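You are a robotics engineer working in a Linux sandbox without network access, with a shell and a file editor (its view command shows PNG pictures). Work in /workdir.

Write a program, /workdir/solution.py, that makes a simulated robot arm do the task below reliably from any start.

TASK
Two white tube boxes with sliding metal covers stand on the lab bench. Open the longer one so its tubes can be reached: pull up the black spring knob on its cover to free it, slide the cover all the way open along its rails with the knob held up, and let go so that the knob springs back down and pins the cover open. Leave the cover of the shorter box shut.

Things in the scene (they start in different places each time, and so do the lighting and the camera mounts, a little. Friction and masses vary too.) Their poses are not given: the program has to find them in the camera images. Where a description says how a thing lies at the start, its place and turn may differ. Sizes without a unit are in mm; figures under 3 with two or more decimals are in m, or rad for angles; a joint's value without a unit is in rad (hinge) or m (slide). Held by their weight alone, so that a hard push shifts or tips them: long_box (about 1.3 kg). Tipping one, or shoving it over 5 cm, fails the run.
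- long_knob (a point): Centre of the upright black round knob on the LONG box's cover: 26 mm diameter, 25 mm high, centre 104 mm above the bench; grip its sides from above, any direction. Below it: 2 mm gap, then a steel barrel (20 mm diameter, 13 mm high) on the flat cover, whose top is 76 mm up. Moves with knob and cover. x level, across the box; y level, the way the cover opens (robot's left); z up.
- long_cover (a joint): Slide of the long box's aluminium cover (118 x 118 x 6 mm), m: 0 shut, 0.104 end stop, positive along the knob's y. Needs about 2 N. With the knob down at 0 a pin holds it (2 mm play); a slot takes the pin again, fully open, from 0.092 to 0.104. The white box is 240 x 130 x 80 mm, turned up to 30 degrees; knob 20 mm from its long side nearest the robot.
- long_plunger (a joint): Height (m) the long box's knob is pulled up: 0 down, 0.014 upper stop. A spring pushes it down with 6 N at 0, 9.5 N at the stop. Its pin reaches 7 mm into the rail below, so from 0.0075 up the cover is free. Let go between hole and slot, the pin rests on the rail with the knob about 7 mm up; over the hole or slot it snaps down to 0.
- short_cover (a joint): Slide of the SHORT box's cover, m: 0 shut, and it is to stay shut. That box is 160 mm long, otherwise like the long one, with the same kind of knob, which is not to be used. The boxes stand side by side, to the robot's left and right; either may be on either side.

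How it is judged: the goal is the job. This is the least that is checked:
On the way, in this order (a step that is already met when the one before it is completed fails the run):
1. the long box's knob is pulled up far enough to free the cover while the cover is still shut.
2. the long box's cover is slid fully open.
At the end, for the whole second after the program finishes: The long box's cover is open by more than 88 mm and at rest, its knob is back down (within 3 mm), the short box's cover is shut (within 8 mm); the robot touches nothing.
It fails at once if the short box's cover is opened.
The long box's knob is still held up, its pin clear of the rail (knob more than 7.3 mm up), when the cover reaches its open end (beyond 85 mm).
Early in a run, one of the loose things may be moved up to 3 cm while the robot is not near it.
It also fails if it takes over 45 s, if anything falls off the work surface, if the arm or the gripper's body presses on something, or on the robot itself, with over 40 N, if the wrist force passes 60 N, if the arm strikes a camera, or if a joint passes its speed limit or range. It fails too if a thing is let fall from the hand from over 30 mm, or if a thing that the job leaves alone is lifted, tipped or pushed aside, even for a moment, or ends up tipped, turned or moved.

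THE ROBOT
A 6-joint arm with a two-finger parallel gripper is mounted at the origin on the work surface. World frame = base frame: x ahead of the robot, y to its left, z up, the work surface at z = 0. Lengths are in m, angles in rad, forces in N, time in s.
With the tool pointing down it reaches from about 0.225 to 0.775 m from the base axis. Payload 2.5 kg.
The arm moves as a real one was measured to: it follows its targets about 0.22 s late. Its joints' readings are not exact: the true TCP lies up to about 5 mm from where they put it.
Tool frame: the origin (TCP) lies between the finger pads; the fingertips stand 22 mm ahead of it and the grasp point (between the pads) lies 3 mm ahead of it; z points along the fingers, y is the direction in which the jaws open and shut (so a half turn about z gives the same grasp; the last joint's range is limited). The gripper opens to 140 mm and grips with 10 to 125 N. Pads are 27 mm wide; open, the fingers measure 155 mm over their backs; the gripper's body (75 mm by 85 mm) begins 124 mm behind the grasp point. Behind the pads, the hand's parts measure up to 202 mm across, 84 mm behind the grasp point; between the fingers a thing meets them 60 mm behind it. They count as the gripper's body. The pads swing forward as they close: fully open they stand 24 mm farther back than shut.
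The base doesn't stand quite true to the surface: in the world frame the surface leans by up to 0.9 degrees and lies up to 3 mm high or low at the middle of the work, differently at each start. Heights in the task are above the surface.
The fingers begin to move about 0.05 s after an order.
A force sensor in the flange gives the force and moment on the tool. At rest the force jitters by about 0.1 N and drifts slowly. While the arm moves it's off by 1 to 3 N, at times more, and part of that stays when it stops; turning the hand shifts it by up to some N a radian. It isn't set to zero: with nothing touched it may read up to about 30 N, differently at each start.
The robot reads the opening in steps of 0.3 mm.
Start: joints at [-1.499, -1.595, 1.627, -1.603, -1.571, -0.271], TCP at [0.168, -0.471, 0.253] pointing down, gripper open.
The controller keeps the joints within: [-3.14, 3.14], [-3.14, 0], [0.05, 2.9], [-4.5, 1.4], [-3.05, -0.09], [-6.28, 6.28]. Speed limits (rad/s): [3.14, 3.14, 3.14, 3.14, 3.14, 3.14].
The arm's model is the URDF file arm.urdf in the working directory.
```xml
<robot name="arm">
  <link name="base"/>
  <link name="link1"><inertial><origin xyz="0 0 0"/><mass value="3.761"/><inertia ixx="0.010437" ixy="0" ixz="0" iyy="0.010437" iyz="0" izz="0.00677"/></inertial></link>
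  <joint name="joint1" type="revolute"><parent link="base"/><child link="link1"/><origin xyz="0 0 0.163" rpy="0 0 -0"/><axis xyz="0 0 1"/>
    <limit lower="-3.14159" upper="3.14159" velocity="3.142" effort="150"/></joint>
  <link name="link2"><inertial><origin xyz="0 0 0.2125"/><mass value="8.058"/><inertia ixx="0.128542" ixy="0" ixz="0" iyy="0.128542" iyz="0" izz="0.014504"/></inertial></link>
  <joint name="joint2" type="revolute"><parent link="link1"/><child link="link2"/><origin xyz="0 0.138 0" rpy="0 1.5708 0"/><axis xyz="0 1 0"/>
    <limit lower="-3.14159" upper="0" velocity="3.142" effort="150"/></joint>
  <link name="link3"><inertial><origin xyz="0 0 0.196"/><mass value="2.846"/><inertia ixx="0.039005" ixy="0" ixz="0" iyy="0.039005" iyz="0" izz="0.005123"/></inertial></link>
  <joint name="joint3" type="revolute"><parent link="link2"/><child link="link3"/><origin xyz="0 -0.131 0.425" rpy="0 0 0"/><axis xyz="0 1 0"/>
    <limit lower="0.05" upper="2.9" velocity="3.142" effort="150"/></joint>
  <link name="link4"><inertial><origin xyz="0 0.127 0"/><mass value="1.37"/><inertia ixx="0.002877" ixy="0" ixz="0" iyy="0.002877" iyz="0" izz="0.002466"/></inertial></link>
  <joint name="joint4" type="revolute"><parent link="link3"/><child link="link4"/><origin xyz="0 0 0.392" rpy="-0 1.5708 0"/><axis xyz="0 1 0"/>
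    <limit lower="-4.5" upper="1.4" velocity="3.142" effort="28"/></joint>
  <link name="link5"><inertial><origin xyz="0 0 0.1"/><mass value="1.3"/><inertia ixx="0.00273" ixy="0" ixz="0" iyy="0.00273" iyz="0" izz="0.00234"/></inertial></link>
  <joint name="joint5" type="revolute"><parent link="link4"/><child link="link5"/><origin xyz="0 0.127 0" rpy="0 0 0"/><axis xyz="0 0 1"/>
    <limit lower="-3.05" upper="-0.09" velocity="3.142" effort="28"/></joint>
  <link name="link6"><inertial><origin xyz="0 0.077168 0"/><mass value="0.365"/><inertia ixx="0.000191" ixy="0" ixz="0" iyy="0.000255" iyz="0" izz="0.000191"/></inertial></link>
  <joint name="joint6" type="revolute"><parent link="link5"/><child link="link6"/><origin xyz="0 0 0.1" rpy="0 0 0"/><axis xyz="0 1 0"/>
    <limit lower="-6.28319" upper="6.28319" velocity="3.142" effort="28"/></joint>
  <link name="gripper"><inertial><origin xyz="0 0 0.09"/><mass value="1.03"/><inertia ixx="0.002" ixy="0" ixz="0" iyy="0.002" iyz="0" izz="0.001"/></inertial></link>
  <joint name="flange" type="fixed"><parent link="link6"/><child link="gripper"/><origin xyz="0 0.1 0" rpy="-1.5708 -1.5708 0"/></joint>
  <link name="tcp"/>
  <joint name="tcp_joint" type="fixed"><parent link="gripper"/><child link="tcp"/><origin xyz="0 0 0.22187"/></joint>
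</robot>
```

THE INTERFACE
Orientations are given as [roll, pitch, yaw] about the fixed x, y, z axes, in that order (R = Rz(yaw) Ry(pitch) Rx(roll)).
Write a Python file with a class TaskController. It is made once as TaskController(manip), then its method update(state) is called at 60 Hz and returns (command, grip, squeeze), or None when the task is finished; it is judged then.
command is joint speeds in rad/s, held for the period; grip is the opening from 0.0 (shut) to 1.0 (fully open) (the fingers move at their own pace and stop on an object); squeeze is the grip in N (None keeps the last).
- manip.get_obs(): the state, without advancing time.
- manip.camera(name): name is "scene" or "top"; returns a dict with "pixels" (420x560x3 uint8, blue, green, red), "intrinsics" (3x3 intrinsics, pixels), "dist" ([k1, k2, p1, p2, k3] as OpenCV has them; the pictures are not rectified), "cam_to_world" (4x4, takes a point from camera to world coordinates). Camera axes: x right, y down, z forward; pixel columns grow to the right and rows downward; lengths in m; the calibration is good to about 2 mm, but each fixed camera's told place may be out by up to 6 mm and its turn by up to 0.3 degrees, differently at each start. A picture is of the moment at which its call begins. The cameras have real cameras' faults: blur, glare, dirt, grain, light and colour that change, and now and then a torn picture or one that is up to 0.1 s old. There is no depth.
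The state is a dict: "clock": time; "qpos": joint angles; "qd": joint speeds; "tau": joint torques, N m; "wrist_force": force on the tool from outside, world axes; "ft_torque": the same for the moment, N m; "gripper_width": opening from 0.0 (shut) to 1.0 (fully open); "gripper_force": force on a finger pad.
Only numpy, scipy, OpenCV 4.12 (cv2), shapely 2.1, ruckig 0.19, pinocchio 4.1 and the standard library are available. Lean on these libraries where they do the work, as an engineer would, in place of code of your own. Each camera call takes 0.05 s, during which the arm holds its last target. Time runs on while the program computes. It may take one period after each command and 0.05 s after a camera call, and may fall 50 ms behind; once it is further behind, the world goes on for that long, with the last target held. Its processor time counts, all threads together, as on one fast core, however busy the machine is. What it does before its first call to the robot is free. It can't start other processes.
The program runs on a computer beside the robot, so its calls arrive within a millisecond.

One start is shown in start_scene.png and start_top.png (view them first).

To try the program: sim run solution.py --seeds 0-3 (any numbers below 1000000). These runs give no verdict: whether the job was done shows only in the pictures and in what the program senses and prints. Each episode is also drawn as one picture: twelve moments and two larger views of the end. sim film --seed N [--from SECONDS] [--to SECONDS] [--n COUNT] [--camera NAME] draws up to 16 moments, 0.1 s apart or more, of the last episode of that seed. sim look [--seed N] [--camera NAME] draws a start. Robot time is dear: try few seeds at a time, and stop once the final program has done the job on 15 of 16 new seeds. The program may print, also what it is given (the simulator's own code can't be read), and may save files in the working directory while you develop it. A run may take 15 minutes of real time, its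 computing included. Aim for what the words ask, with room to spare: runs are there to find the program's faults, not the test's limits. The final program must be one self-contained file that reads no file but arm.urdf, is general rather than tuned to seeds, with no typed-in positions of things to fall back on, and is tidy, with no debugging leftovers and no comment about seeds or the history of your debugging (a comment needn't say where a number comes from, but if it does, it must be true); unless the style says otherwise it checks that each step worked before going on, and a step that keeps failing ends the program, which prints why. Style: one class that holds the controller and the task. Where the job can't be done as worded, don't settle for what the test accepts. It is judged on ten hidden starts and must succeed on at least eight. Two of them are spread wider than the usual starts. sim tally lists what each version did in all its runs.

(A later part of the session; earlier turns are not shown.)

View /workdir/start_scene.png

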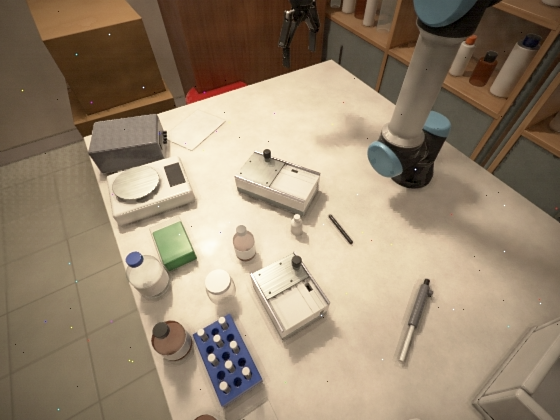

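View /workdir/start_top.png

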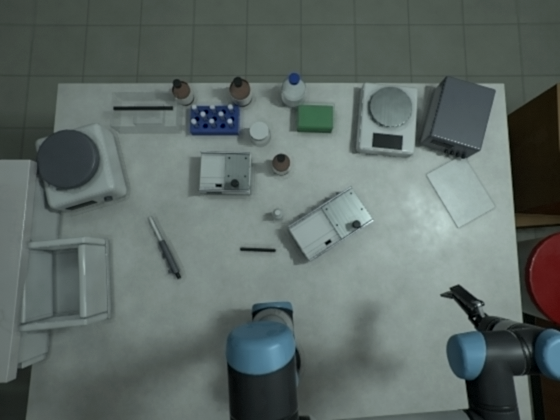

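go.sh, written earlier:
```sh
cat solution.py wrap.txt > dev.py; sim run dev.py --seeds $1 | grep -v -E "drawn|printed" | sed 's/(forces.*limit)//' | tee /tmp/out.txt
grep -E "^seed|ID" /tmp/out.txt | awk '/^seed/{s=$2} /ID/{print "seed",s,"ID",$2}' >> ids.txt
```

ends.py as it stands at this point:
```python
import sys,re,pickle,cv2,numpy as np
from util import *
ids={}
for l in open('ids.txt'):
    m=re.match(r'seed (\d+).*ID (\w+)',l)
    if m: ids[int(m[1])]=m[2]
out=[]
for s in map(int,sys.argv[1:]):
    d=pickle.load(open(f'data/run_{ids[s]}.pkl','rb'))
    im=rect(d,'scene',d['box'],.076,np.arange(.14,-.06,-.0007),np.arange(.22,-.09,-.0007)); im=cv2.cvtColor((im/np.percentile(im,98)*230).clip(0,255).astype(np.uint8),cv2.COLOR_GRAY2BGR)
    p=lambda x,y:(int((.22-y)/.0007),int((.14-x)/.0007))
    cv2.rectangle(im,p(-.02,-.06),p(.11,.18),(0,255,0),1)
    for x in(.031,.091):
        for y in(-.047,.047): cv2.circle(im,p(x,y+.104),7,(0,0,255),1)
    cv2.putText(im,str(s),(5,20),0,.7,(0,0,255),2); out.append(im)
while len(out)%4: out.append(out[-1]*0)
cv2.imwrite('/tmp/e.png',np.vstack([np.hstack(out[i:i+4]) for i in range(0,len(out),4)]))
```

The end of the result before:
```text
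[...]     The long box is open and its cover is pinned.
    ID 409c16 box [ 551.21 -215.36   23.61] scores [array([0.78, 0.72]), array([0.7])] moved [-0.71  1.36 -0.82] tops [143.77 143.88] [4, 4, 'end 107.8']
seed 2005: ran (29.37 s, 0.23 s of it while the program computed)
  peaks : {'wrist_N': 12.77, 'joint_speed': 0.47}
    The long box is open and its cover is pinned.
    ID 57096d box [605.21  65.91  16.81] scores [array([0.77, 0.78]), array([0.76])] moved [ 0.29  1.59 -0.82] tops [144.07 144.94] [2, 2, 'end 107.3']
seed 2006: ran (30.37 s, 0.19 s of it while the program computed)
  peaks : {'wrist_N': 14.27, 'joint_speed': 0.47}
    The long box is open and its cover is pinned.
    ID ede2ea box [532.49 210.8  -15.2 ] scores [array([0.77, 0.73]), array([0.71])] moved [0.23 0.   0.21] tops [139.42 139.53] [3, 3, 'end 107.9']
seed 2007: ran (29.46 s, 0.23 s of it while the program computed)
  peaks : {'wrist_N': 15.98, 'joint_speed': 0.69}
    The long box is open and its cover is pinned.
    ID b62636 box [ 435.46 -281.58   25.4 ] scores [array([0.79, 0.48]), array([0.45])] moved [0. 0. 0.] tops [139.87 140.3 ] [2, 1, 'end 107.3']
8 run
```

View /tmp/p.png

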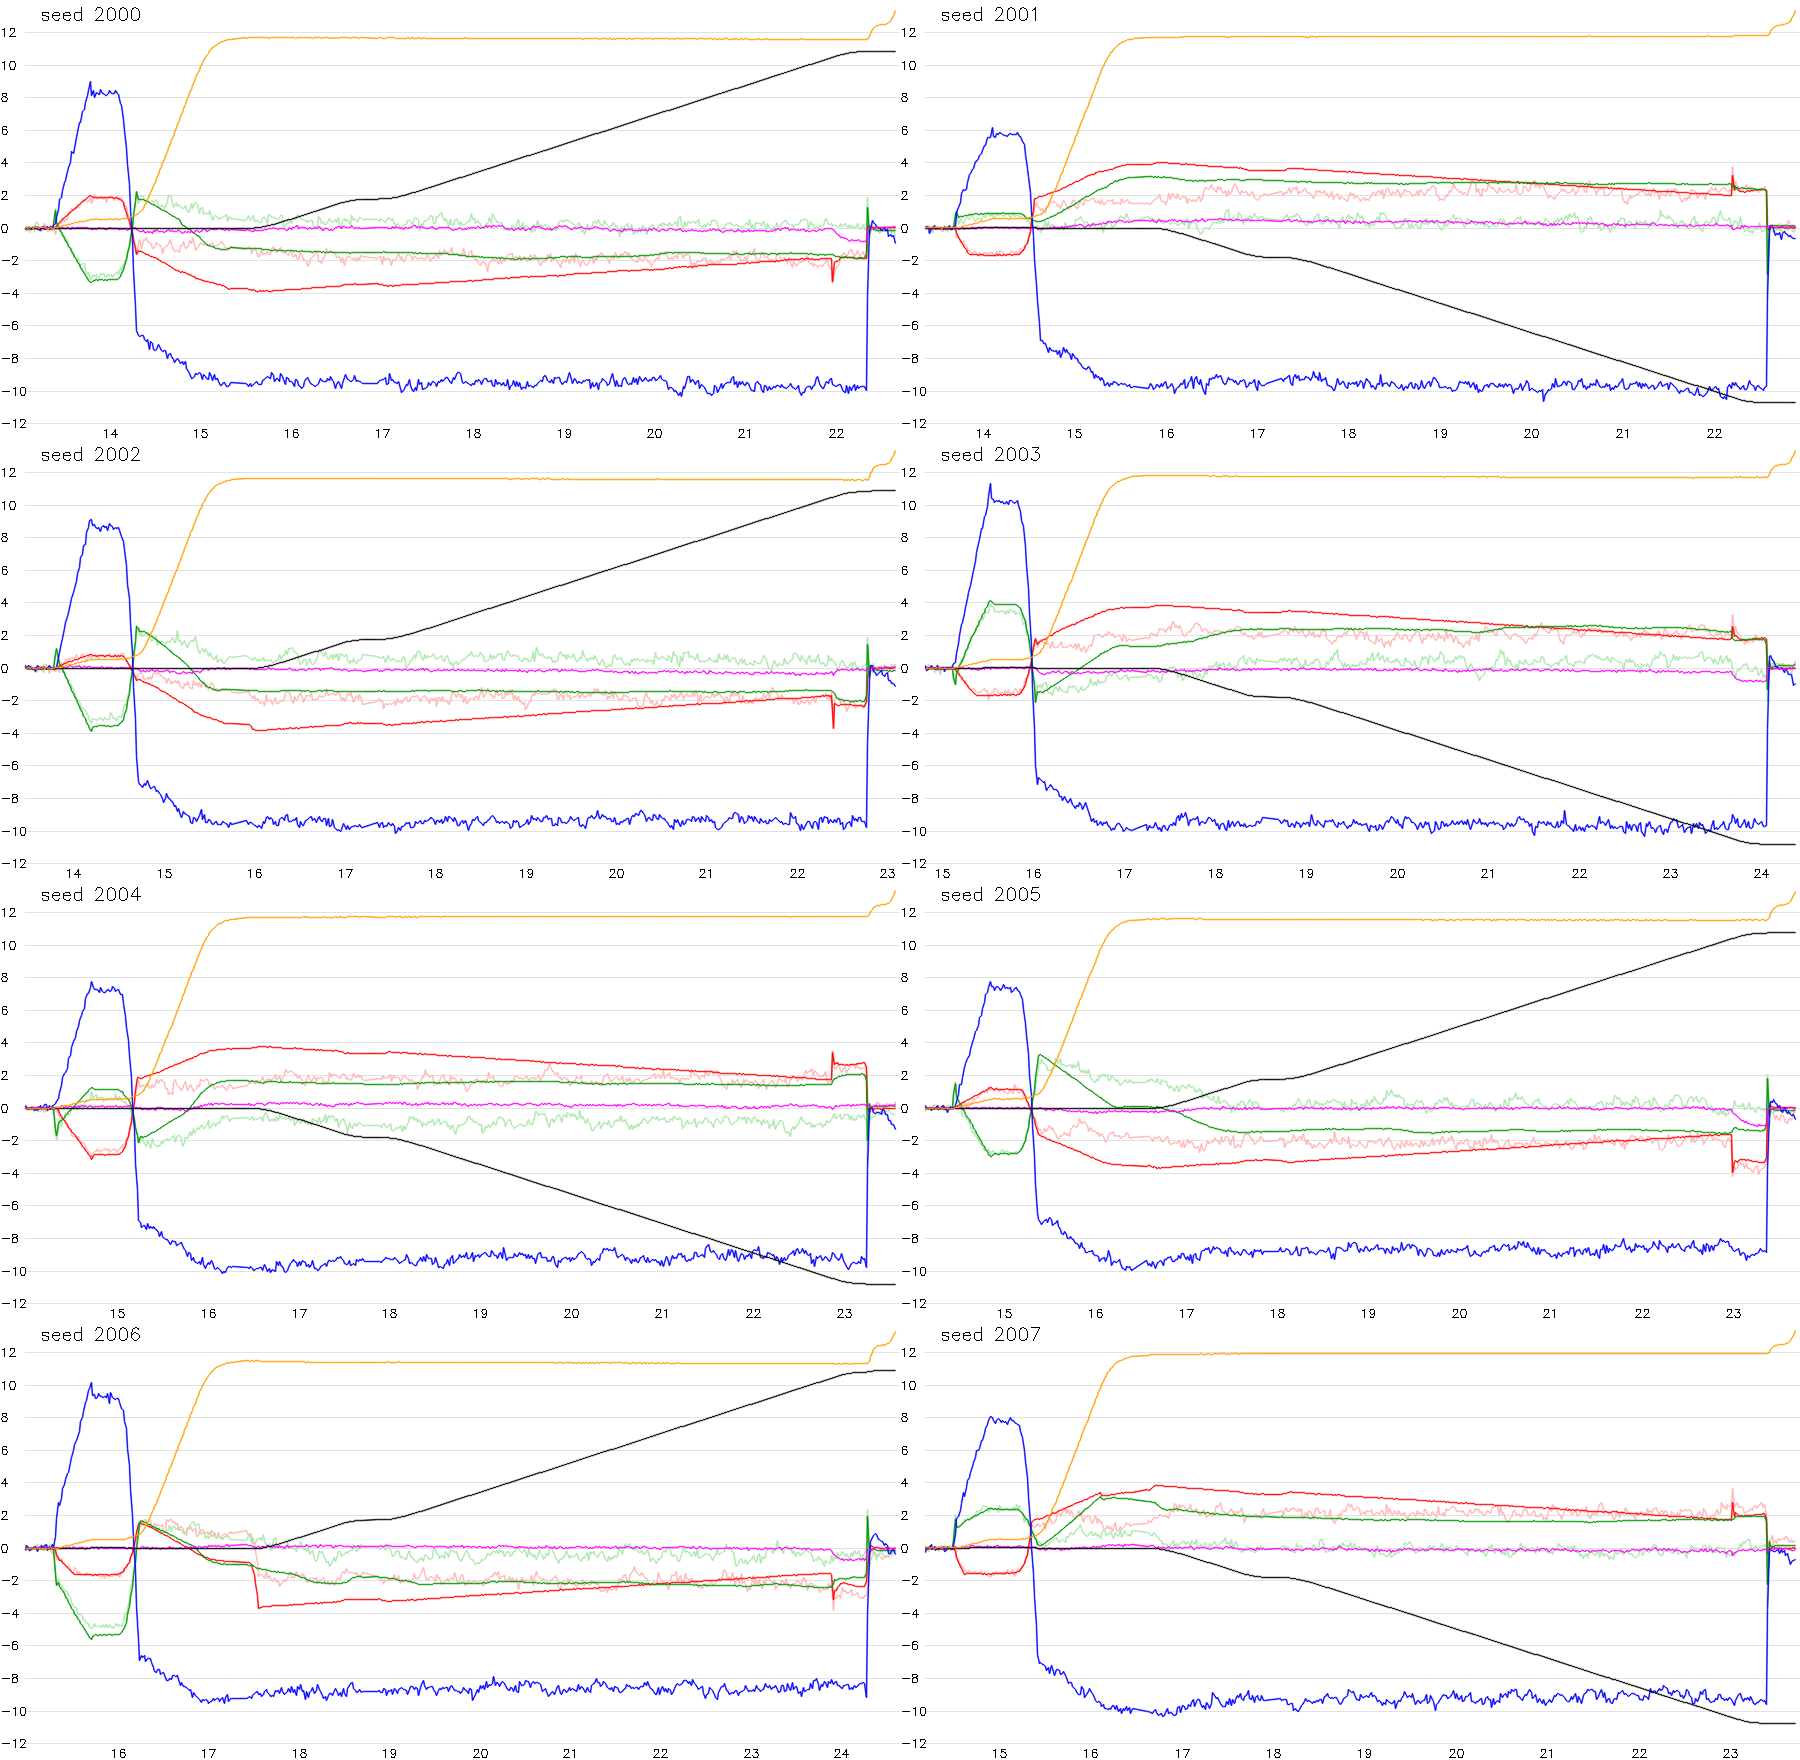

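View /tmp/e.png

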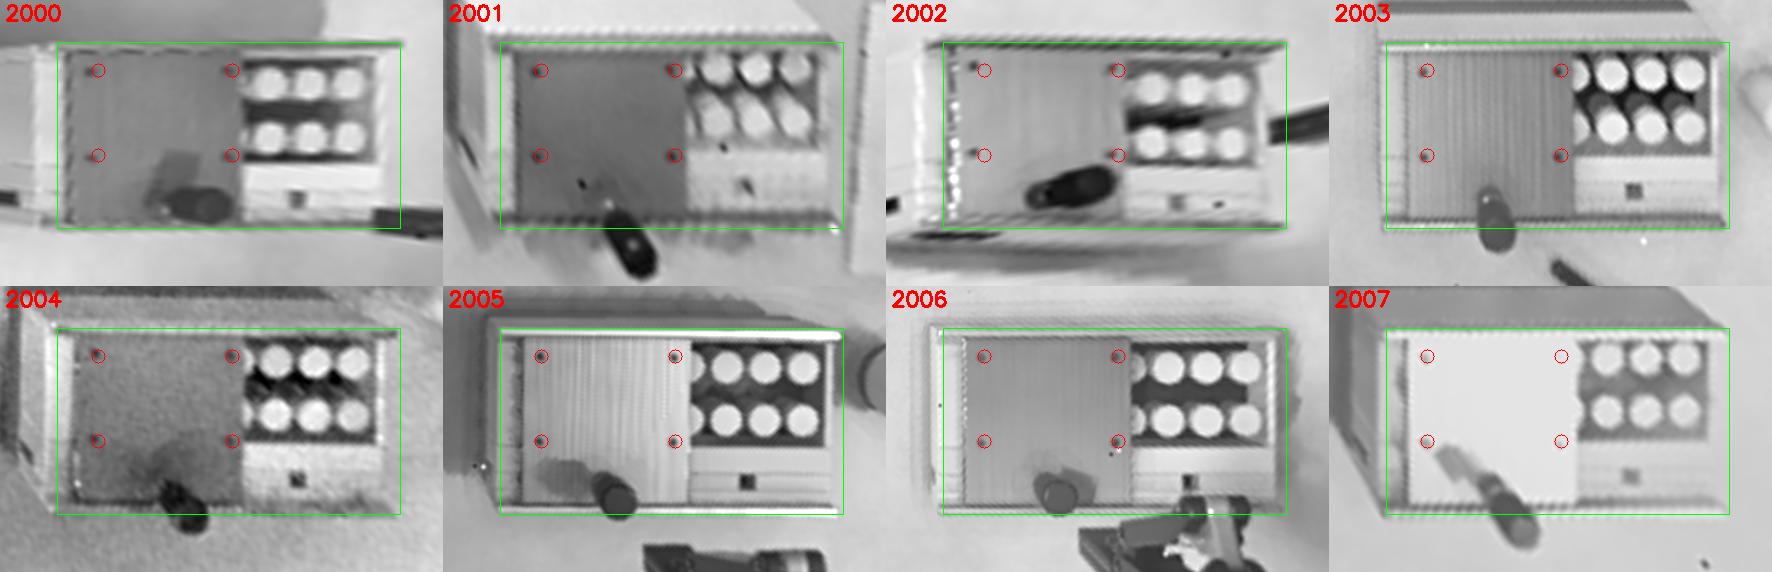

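```bash
cd /workdir; sim run solution.py --seeds 3000-3007 | sed 's/(forces.*limit)//' | grep -v -E "printed|drawn"; python3 - <<'E'
import cv2,glob,numpy as np
o=[]
for s in range(3000,3008):
    im=cv2.imread(glob.glob(f'pics/film_*_{s}.png')[0]); a=cv2.resize(im[:225,:300],(450,338)); b=cv2.resize(im[675:,600:],(450,338),interpolation=cv2.INTER_AREA)
    cv2.putText(a,str(s),(5,50),0,.8,(0,0,255),2); o.append(np.hstack([a,b]))
cv2.imwrite('/tmp/e.png',np.vstack([np.hstack(o[i:i+2]) for i in range(0,8,2)]))
E
```

View /tmp/e.png

```text
seed 3000: ran (28.87 s, 0.2 s of it while the program computed)
  peaks : {'wrist_N': 15.75, 'joint_speed': 0.47}
    The long box is open and its cover is pinned.
seed 3001: ran (29.41 s, 0.21 s of it while the program computed)
  peaks : {'wrist_N': 14.57, 'joint_speed': 0.68}
    The long box is open and its cover is pinned.
seed 3002: ran (29.07 s, 0.2 s of it while the program computed)
  peaks : {'wrist_N': 12.77, 'joint_speed': 0.47}
    The long box is open and its cover is pinned.
seed 3003: ran (29.86 s, 0.21 s of it while the program computed)
  peaks : {'wrist_N': 18.38, 'joint_speed': 0.47}
    The long box is open and its cover is pinned.
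seed 3004: ran (29.63 s, 0.12 s of it while the program computed)
  peaks : {'wrist_N': 14.88, 'joint_speed': 0.77}
    The long box is open and its cover is pinned.
seed 3005: ran (28.93 s, 0.22 s of it while the program computed)
  peaks : {'wrist_N': 15.26, 'joint_speed': 0.47}
    The long box is open and its cover is pinned.
seed 3006: ran (29.14 s, 0.21 s of it while the program computed)
  peaks : {'wrist_N': 17.58, 'joint_speed': 0.47}
    The long box is open and its cover is pinned.
seed 3007: ran (27.39 s, 0.21 s of it while the program computed)
  peaks : {'wrist_N': 13.99, 'joint_speed': 0.47}
    The cover did not slide on the box; going back.
    The cover did not slide on the box; going back.
    The cover did not slide on the box; going back.
    Giving up: the cover would not come free.
8 run
```

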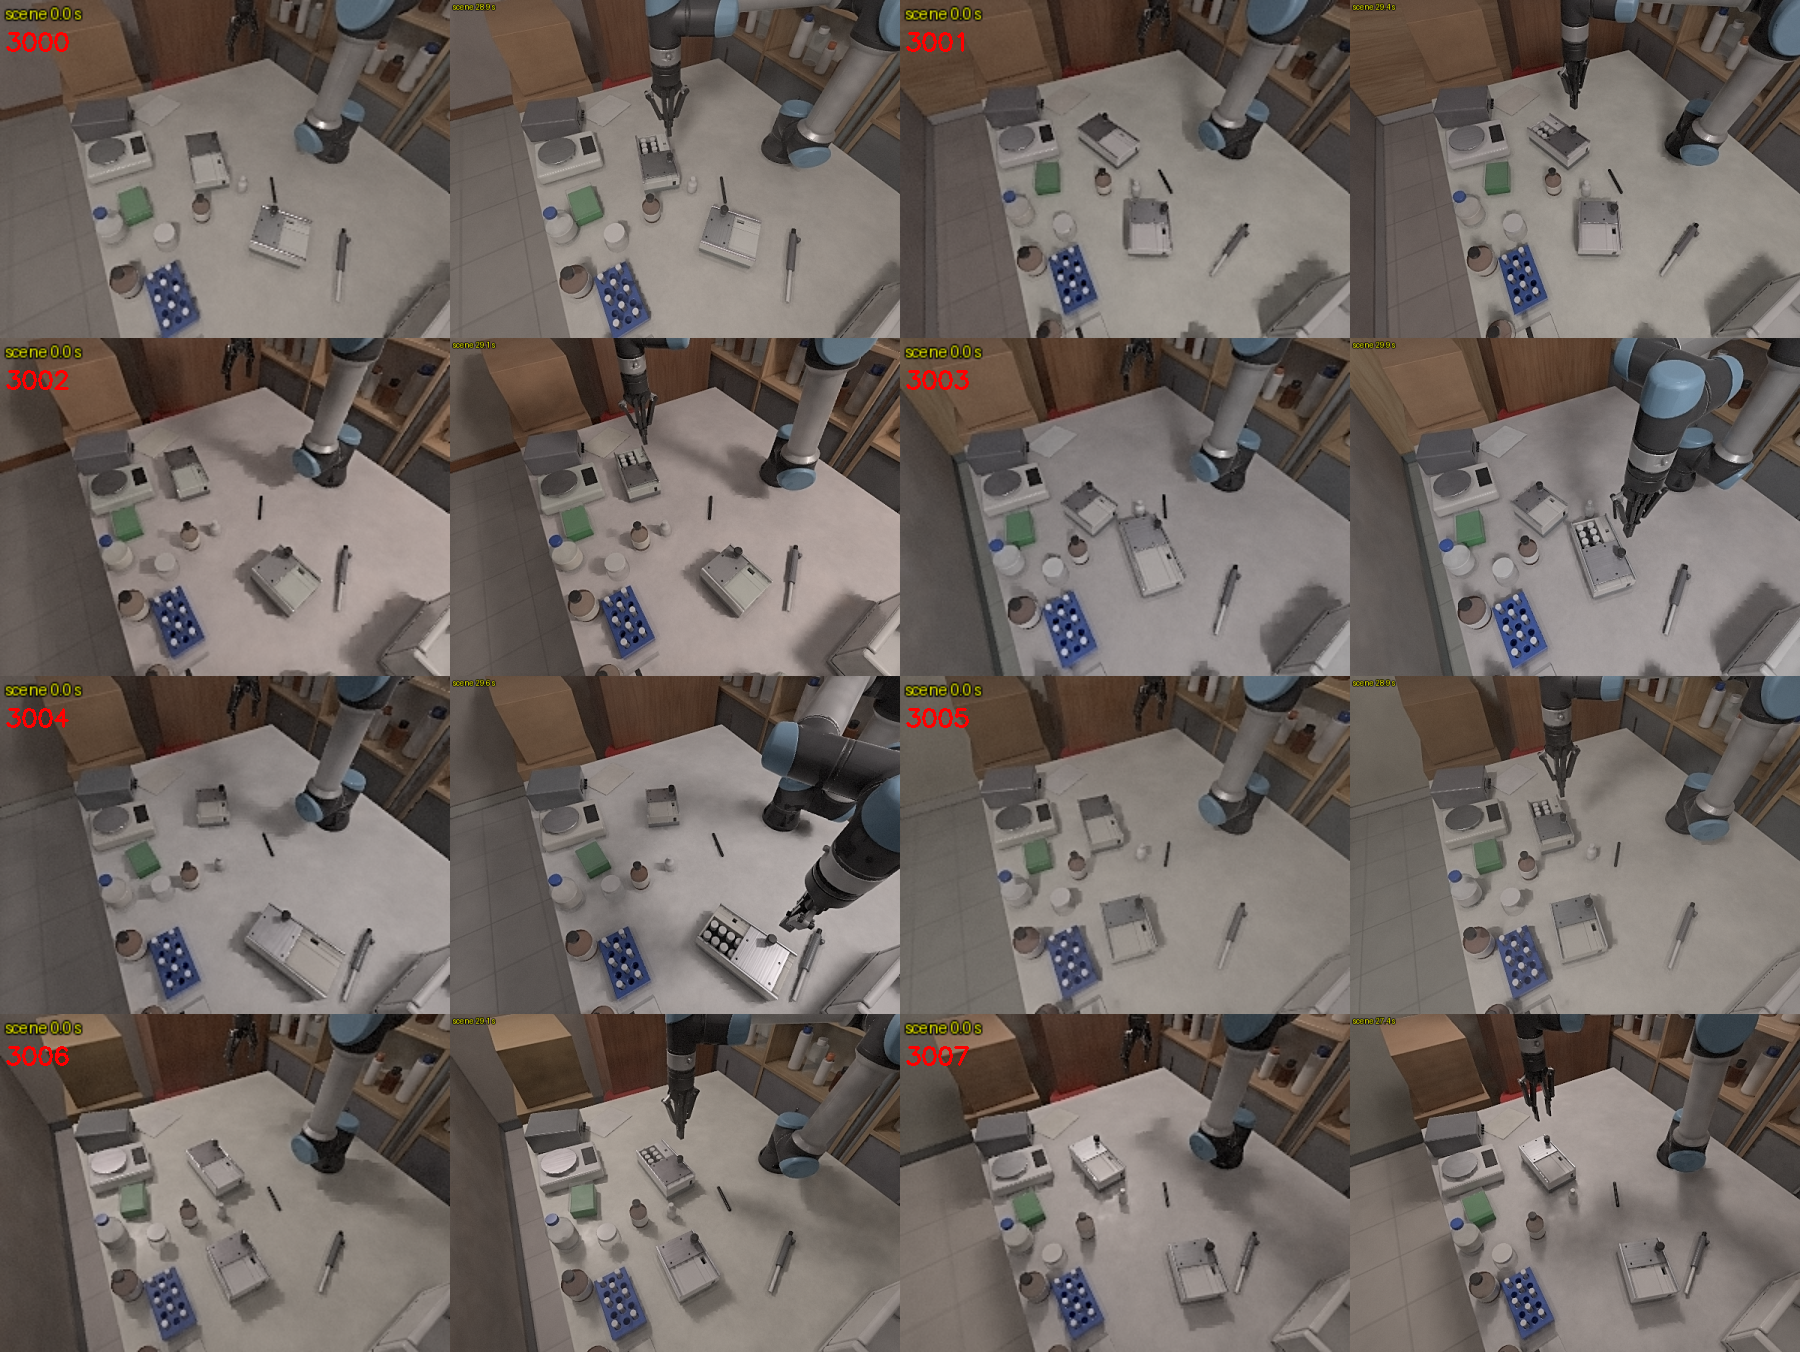

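```bash
cd /workdir; sim film --seed 3007 --from 15.6 --to 18.6 --n 4 --camera scene; sim film --seed 3007 --from 15.6 --to 24.6 --n 16 --camera scene; ls -t pics | head -3; python3 -c "
import cv2,glob
for f in glob.glob('pics/part_3007*'): print(f,cv2.imread(f).shape)"
```

```text
picture: /workdir/pics/part_1_3007.png
picture: /workdir/pics/part_2_3007.png
part_2_3007.png
part_1_3007.png
film_60_3007.png
```

```bash
cd /workdir; python3 -c "
import cv2,numpy as np
im=cv2.imread('pics/part_2_3007.png'); print(im.shape)
h,w=im.shape[0]//4,im.shape[1]//4
t=[cv2.resize(im[r*h:(r+1)*h,c*w:(c+1)*w][int(.28*h):int(.58*h),int(.33*w):int(.58*w)],(440,396),interpolation=cv2.INTER_CUBIC) for r in range(4) for c in range(4)]
for x in t: cv2.drawMarker(x,(220,320),(0,0,255),cv2.MARKER_CROSS,14)
cv2.imwrite('/tmp/e.png',np.vstack([np.hstack(t[i:i+4]) for i in range(0,16,4)]))"
```

View /tmp/e.png

```text
(900, 1200, 3)
```

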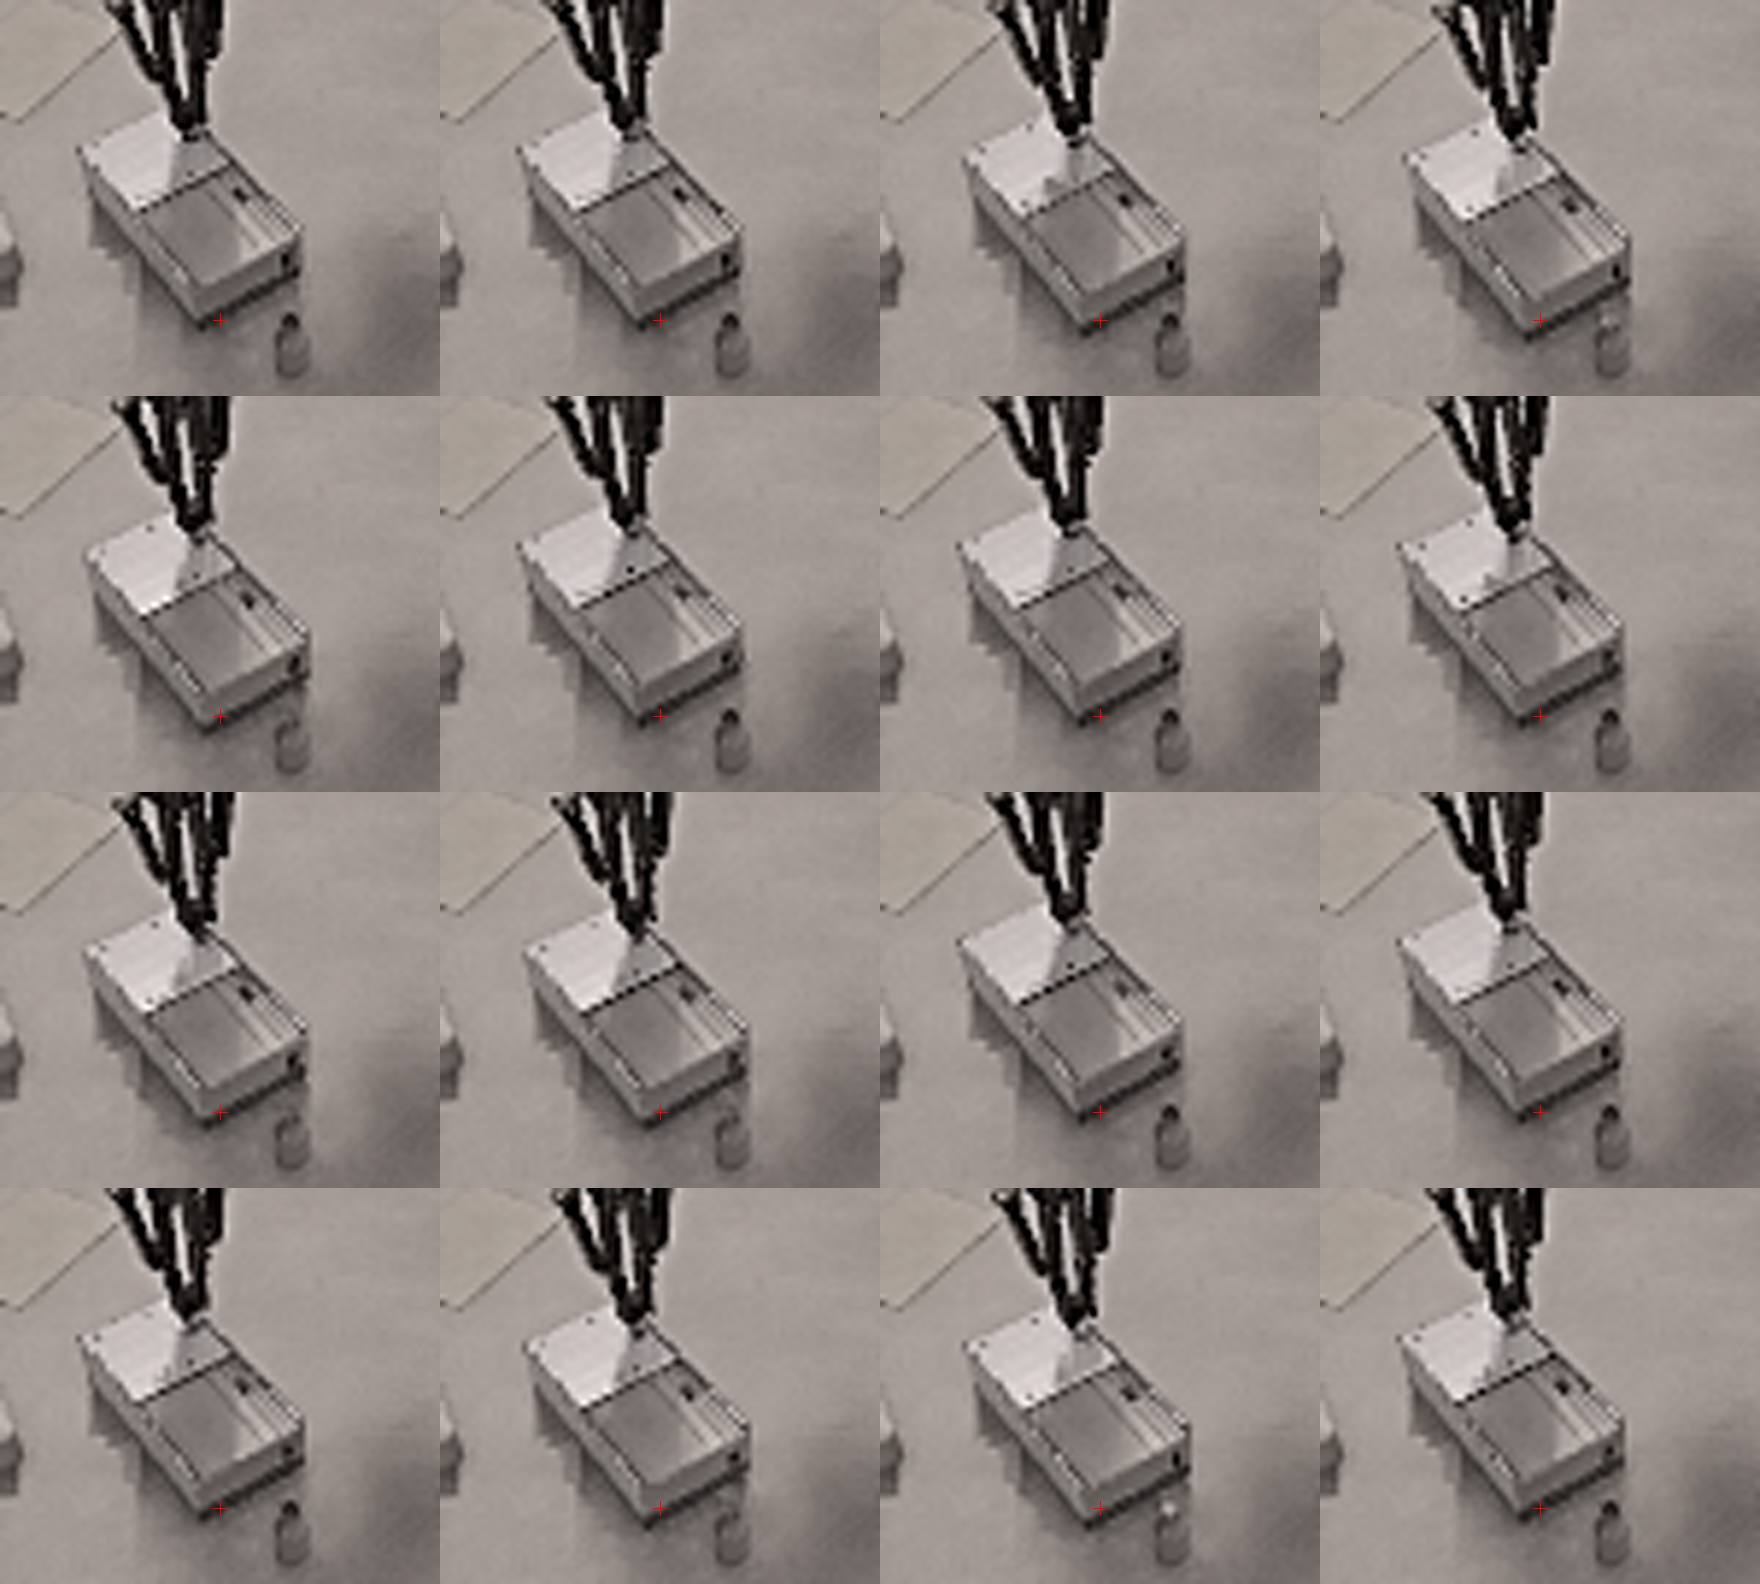

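```bash
cd /workdir; python3 - <<'E'
import cv2,glob,numpy as np
o=[]
for s in range(2000,2008):
    im=cv2.imread(glob.glob(f'pics/film_*_{s}.png')[0]); a=cv2.resize(im[:225,:300],(450,338)); b=cv2.resize(im[675:,600:],(450,338),interpolation=cv2.INTER_AREA)
    cv2.putText(a,str(s),(5,50),0,.8,(0,0,255),2); o.append(np.hstack([a,b]))
cv2.imwrite('/tmp/e.png',np.vstack([np.hstack(o[i:i+2]) for i in range(0,8,2)]))
E
sim tally; mkdir -p dev; mv cap.py dev.py inj.py per.py util.py mont.py multi.py plot.py ends.py go.sh wrap.txt ids.txt data dev/; rm -rf __pycache__; ls; grep -n -i -E "seed|debug|pickle" solution.py
```

View /tmp/e.png

```text
version 1, cap.py: 20 runs, on seeds 0-19; peak wrist force 0 N, highest fall 0 mm, largest shift of a thing to be left alone 0 mm
version 2, dev.py: 1 runs, on seeds 0; peak wrist force 17 N, highest fall 0 mm, largest shift of a thing to be left alone 0 mm
version 3, dev.py: 1 runs, on seeds 0; peak wrist force 17 N, highest fall 0 mm, largest shift of a thing to be left alone 0 mm
version 4, dev.py: 2 runs, on seeds 0-1; peak wrist force 60 N, highest fall 0 mm, largest shift of a thing to be left alone 0 mm
version 5, dev.py: 4 runs, on seeds 0-3; peak wrist force 17 N, highest fall 0 mm, largest shift of a thing to be left alone 0 mm
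version 6, dev.py: 6 runs, on seeds 4-9; peak wrist force 29 N, highest fall 0 mm, largest shift of a thing to be left alone 0 mm
version 7, dev.py: 1 runs, on seeds 8; peak wrist force 21 N, highest fall 0 mm, largest shift of a thing to be left alone 0 mm
version 8, inj.py: 1 runs, on seeds 5; peak wrist force 17 N, highest fall 0 mm, largest shift of a thing to be left alone 0 mm
version 9, dev.py: 8 runs, on seeds 1000-1007; peak wrist force 20 N, highest fall 0 mm, largest shift of a thing to be left alone 0 mm
version 10, dev.py: 8 runs, on seeds 2000-2007; peak wrist force 18 N, highest fall 0 mm, largest shift of a thing to be left alone 0 mm
version 11, solution.py as it stands: 8 runs, on seeds 3000-3007; peak wrist force 18 N, highest fall 0 mm, largest shift of a thing to be left alone 0 mm
arm.urdf
dev
pics
solution.py
start_scene.png
start_top.png
```

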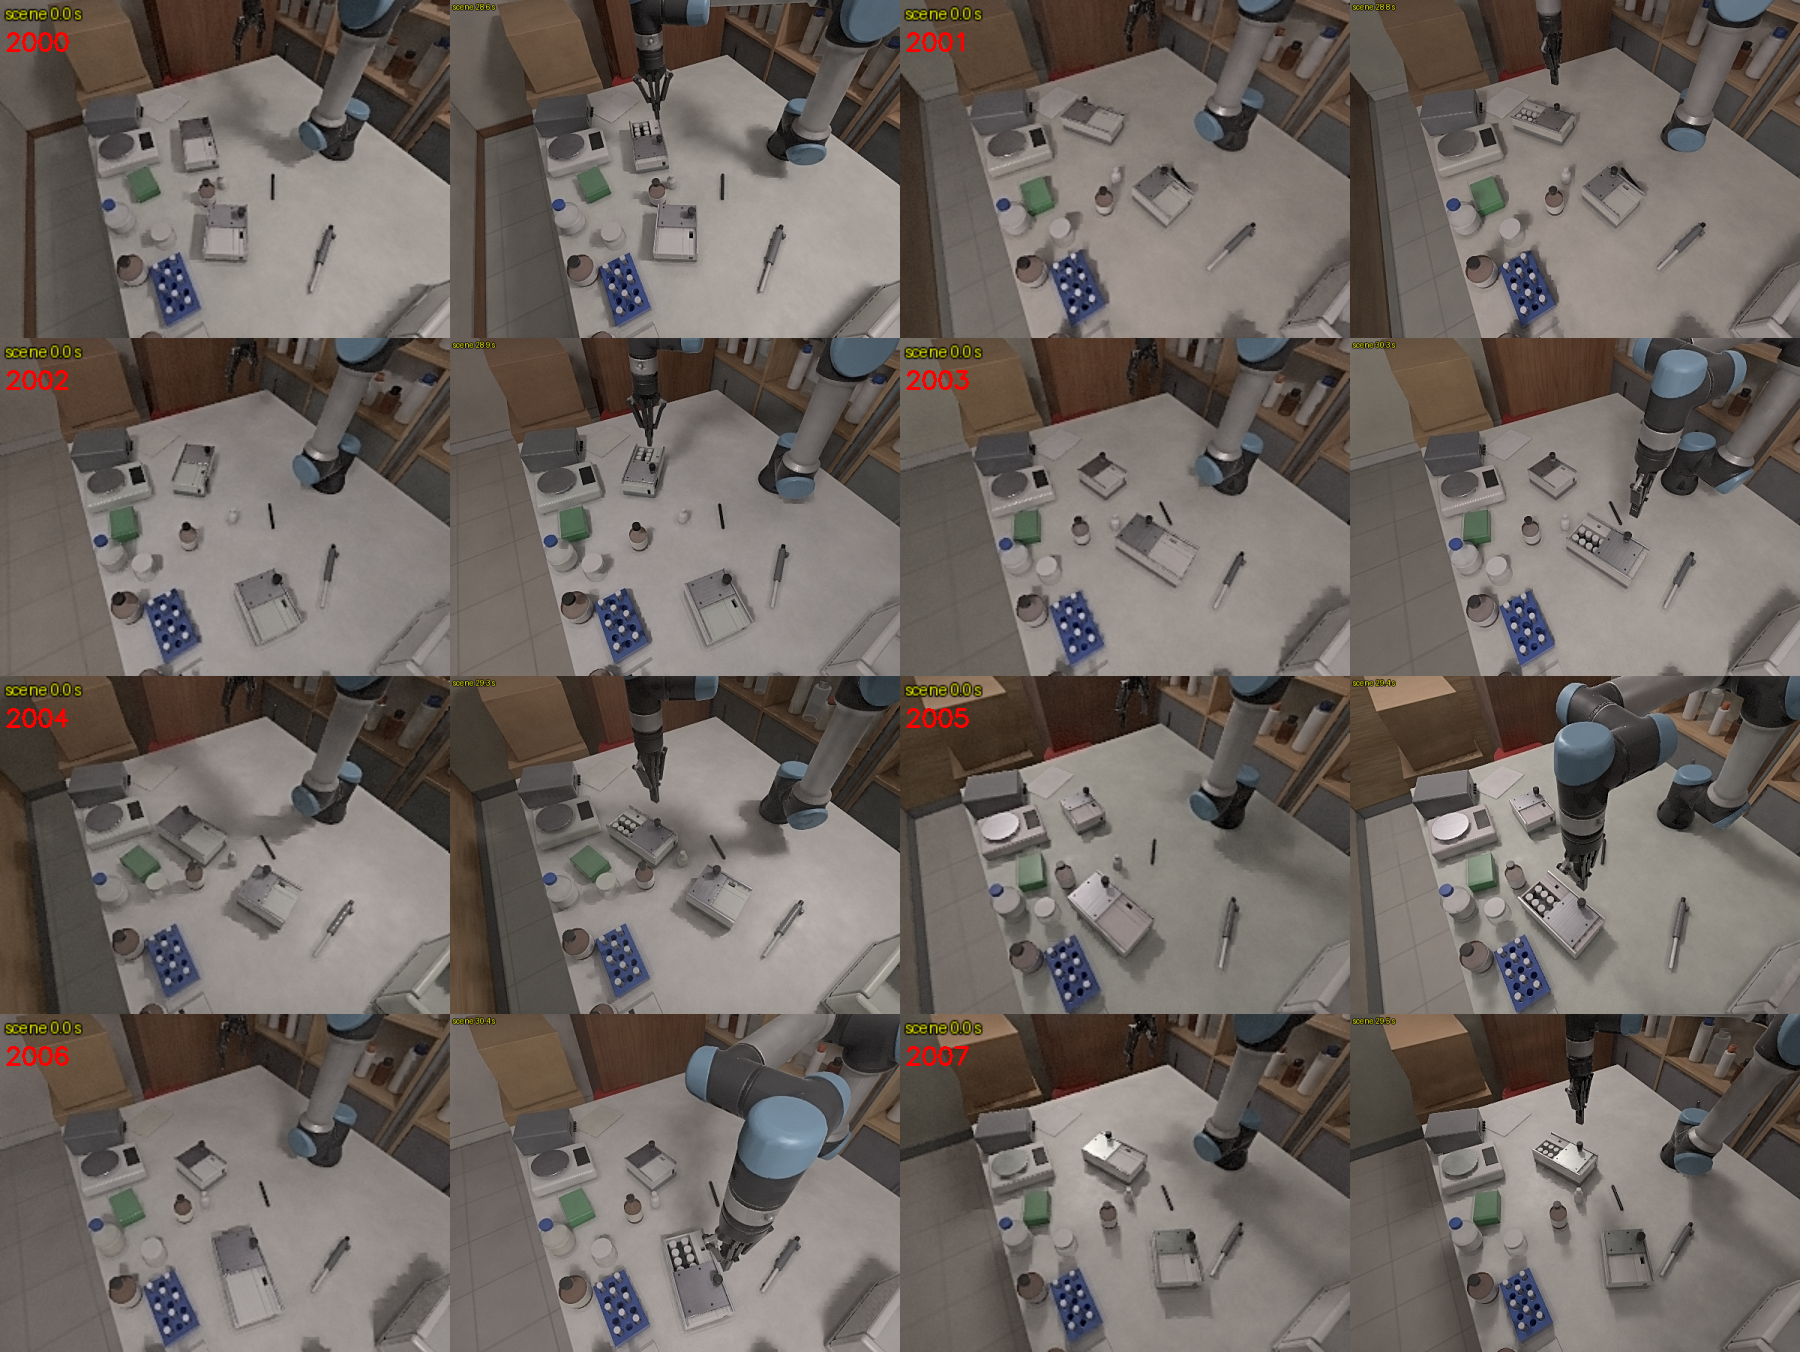

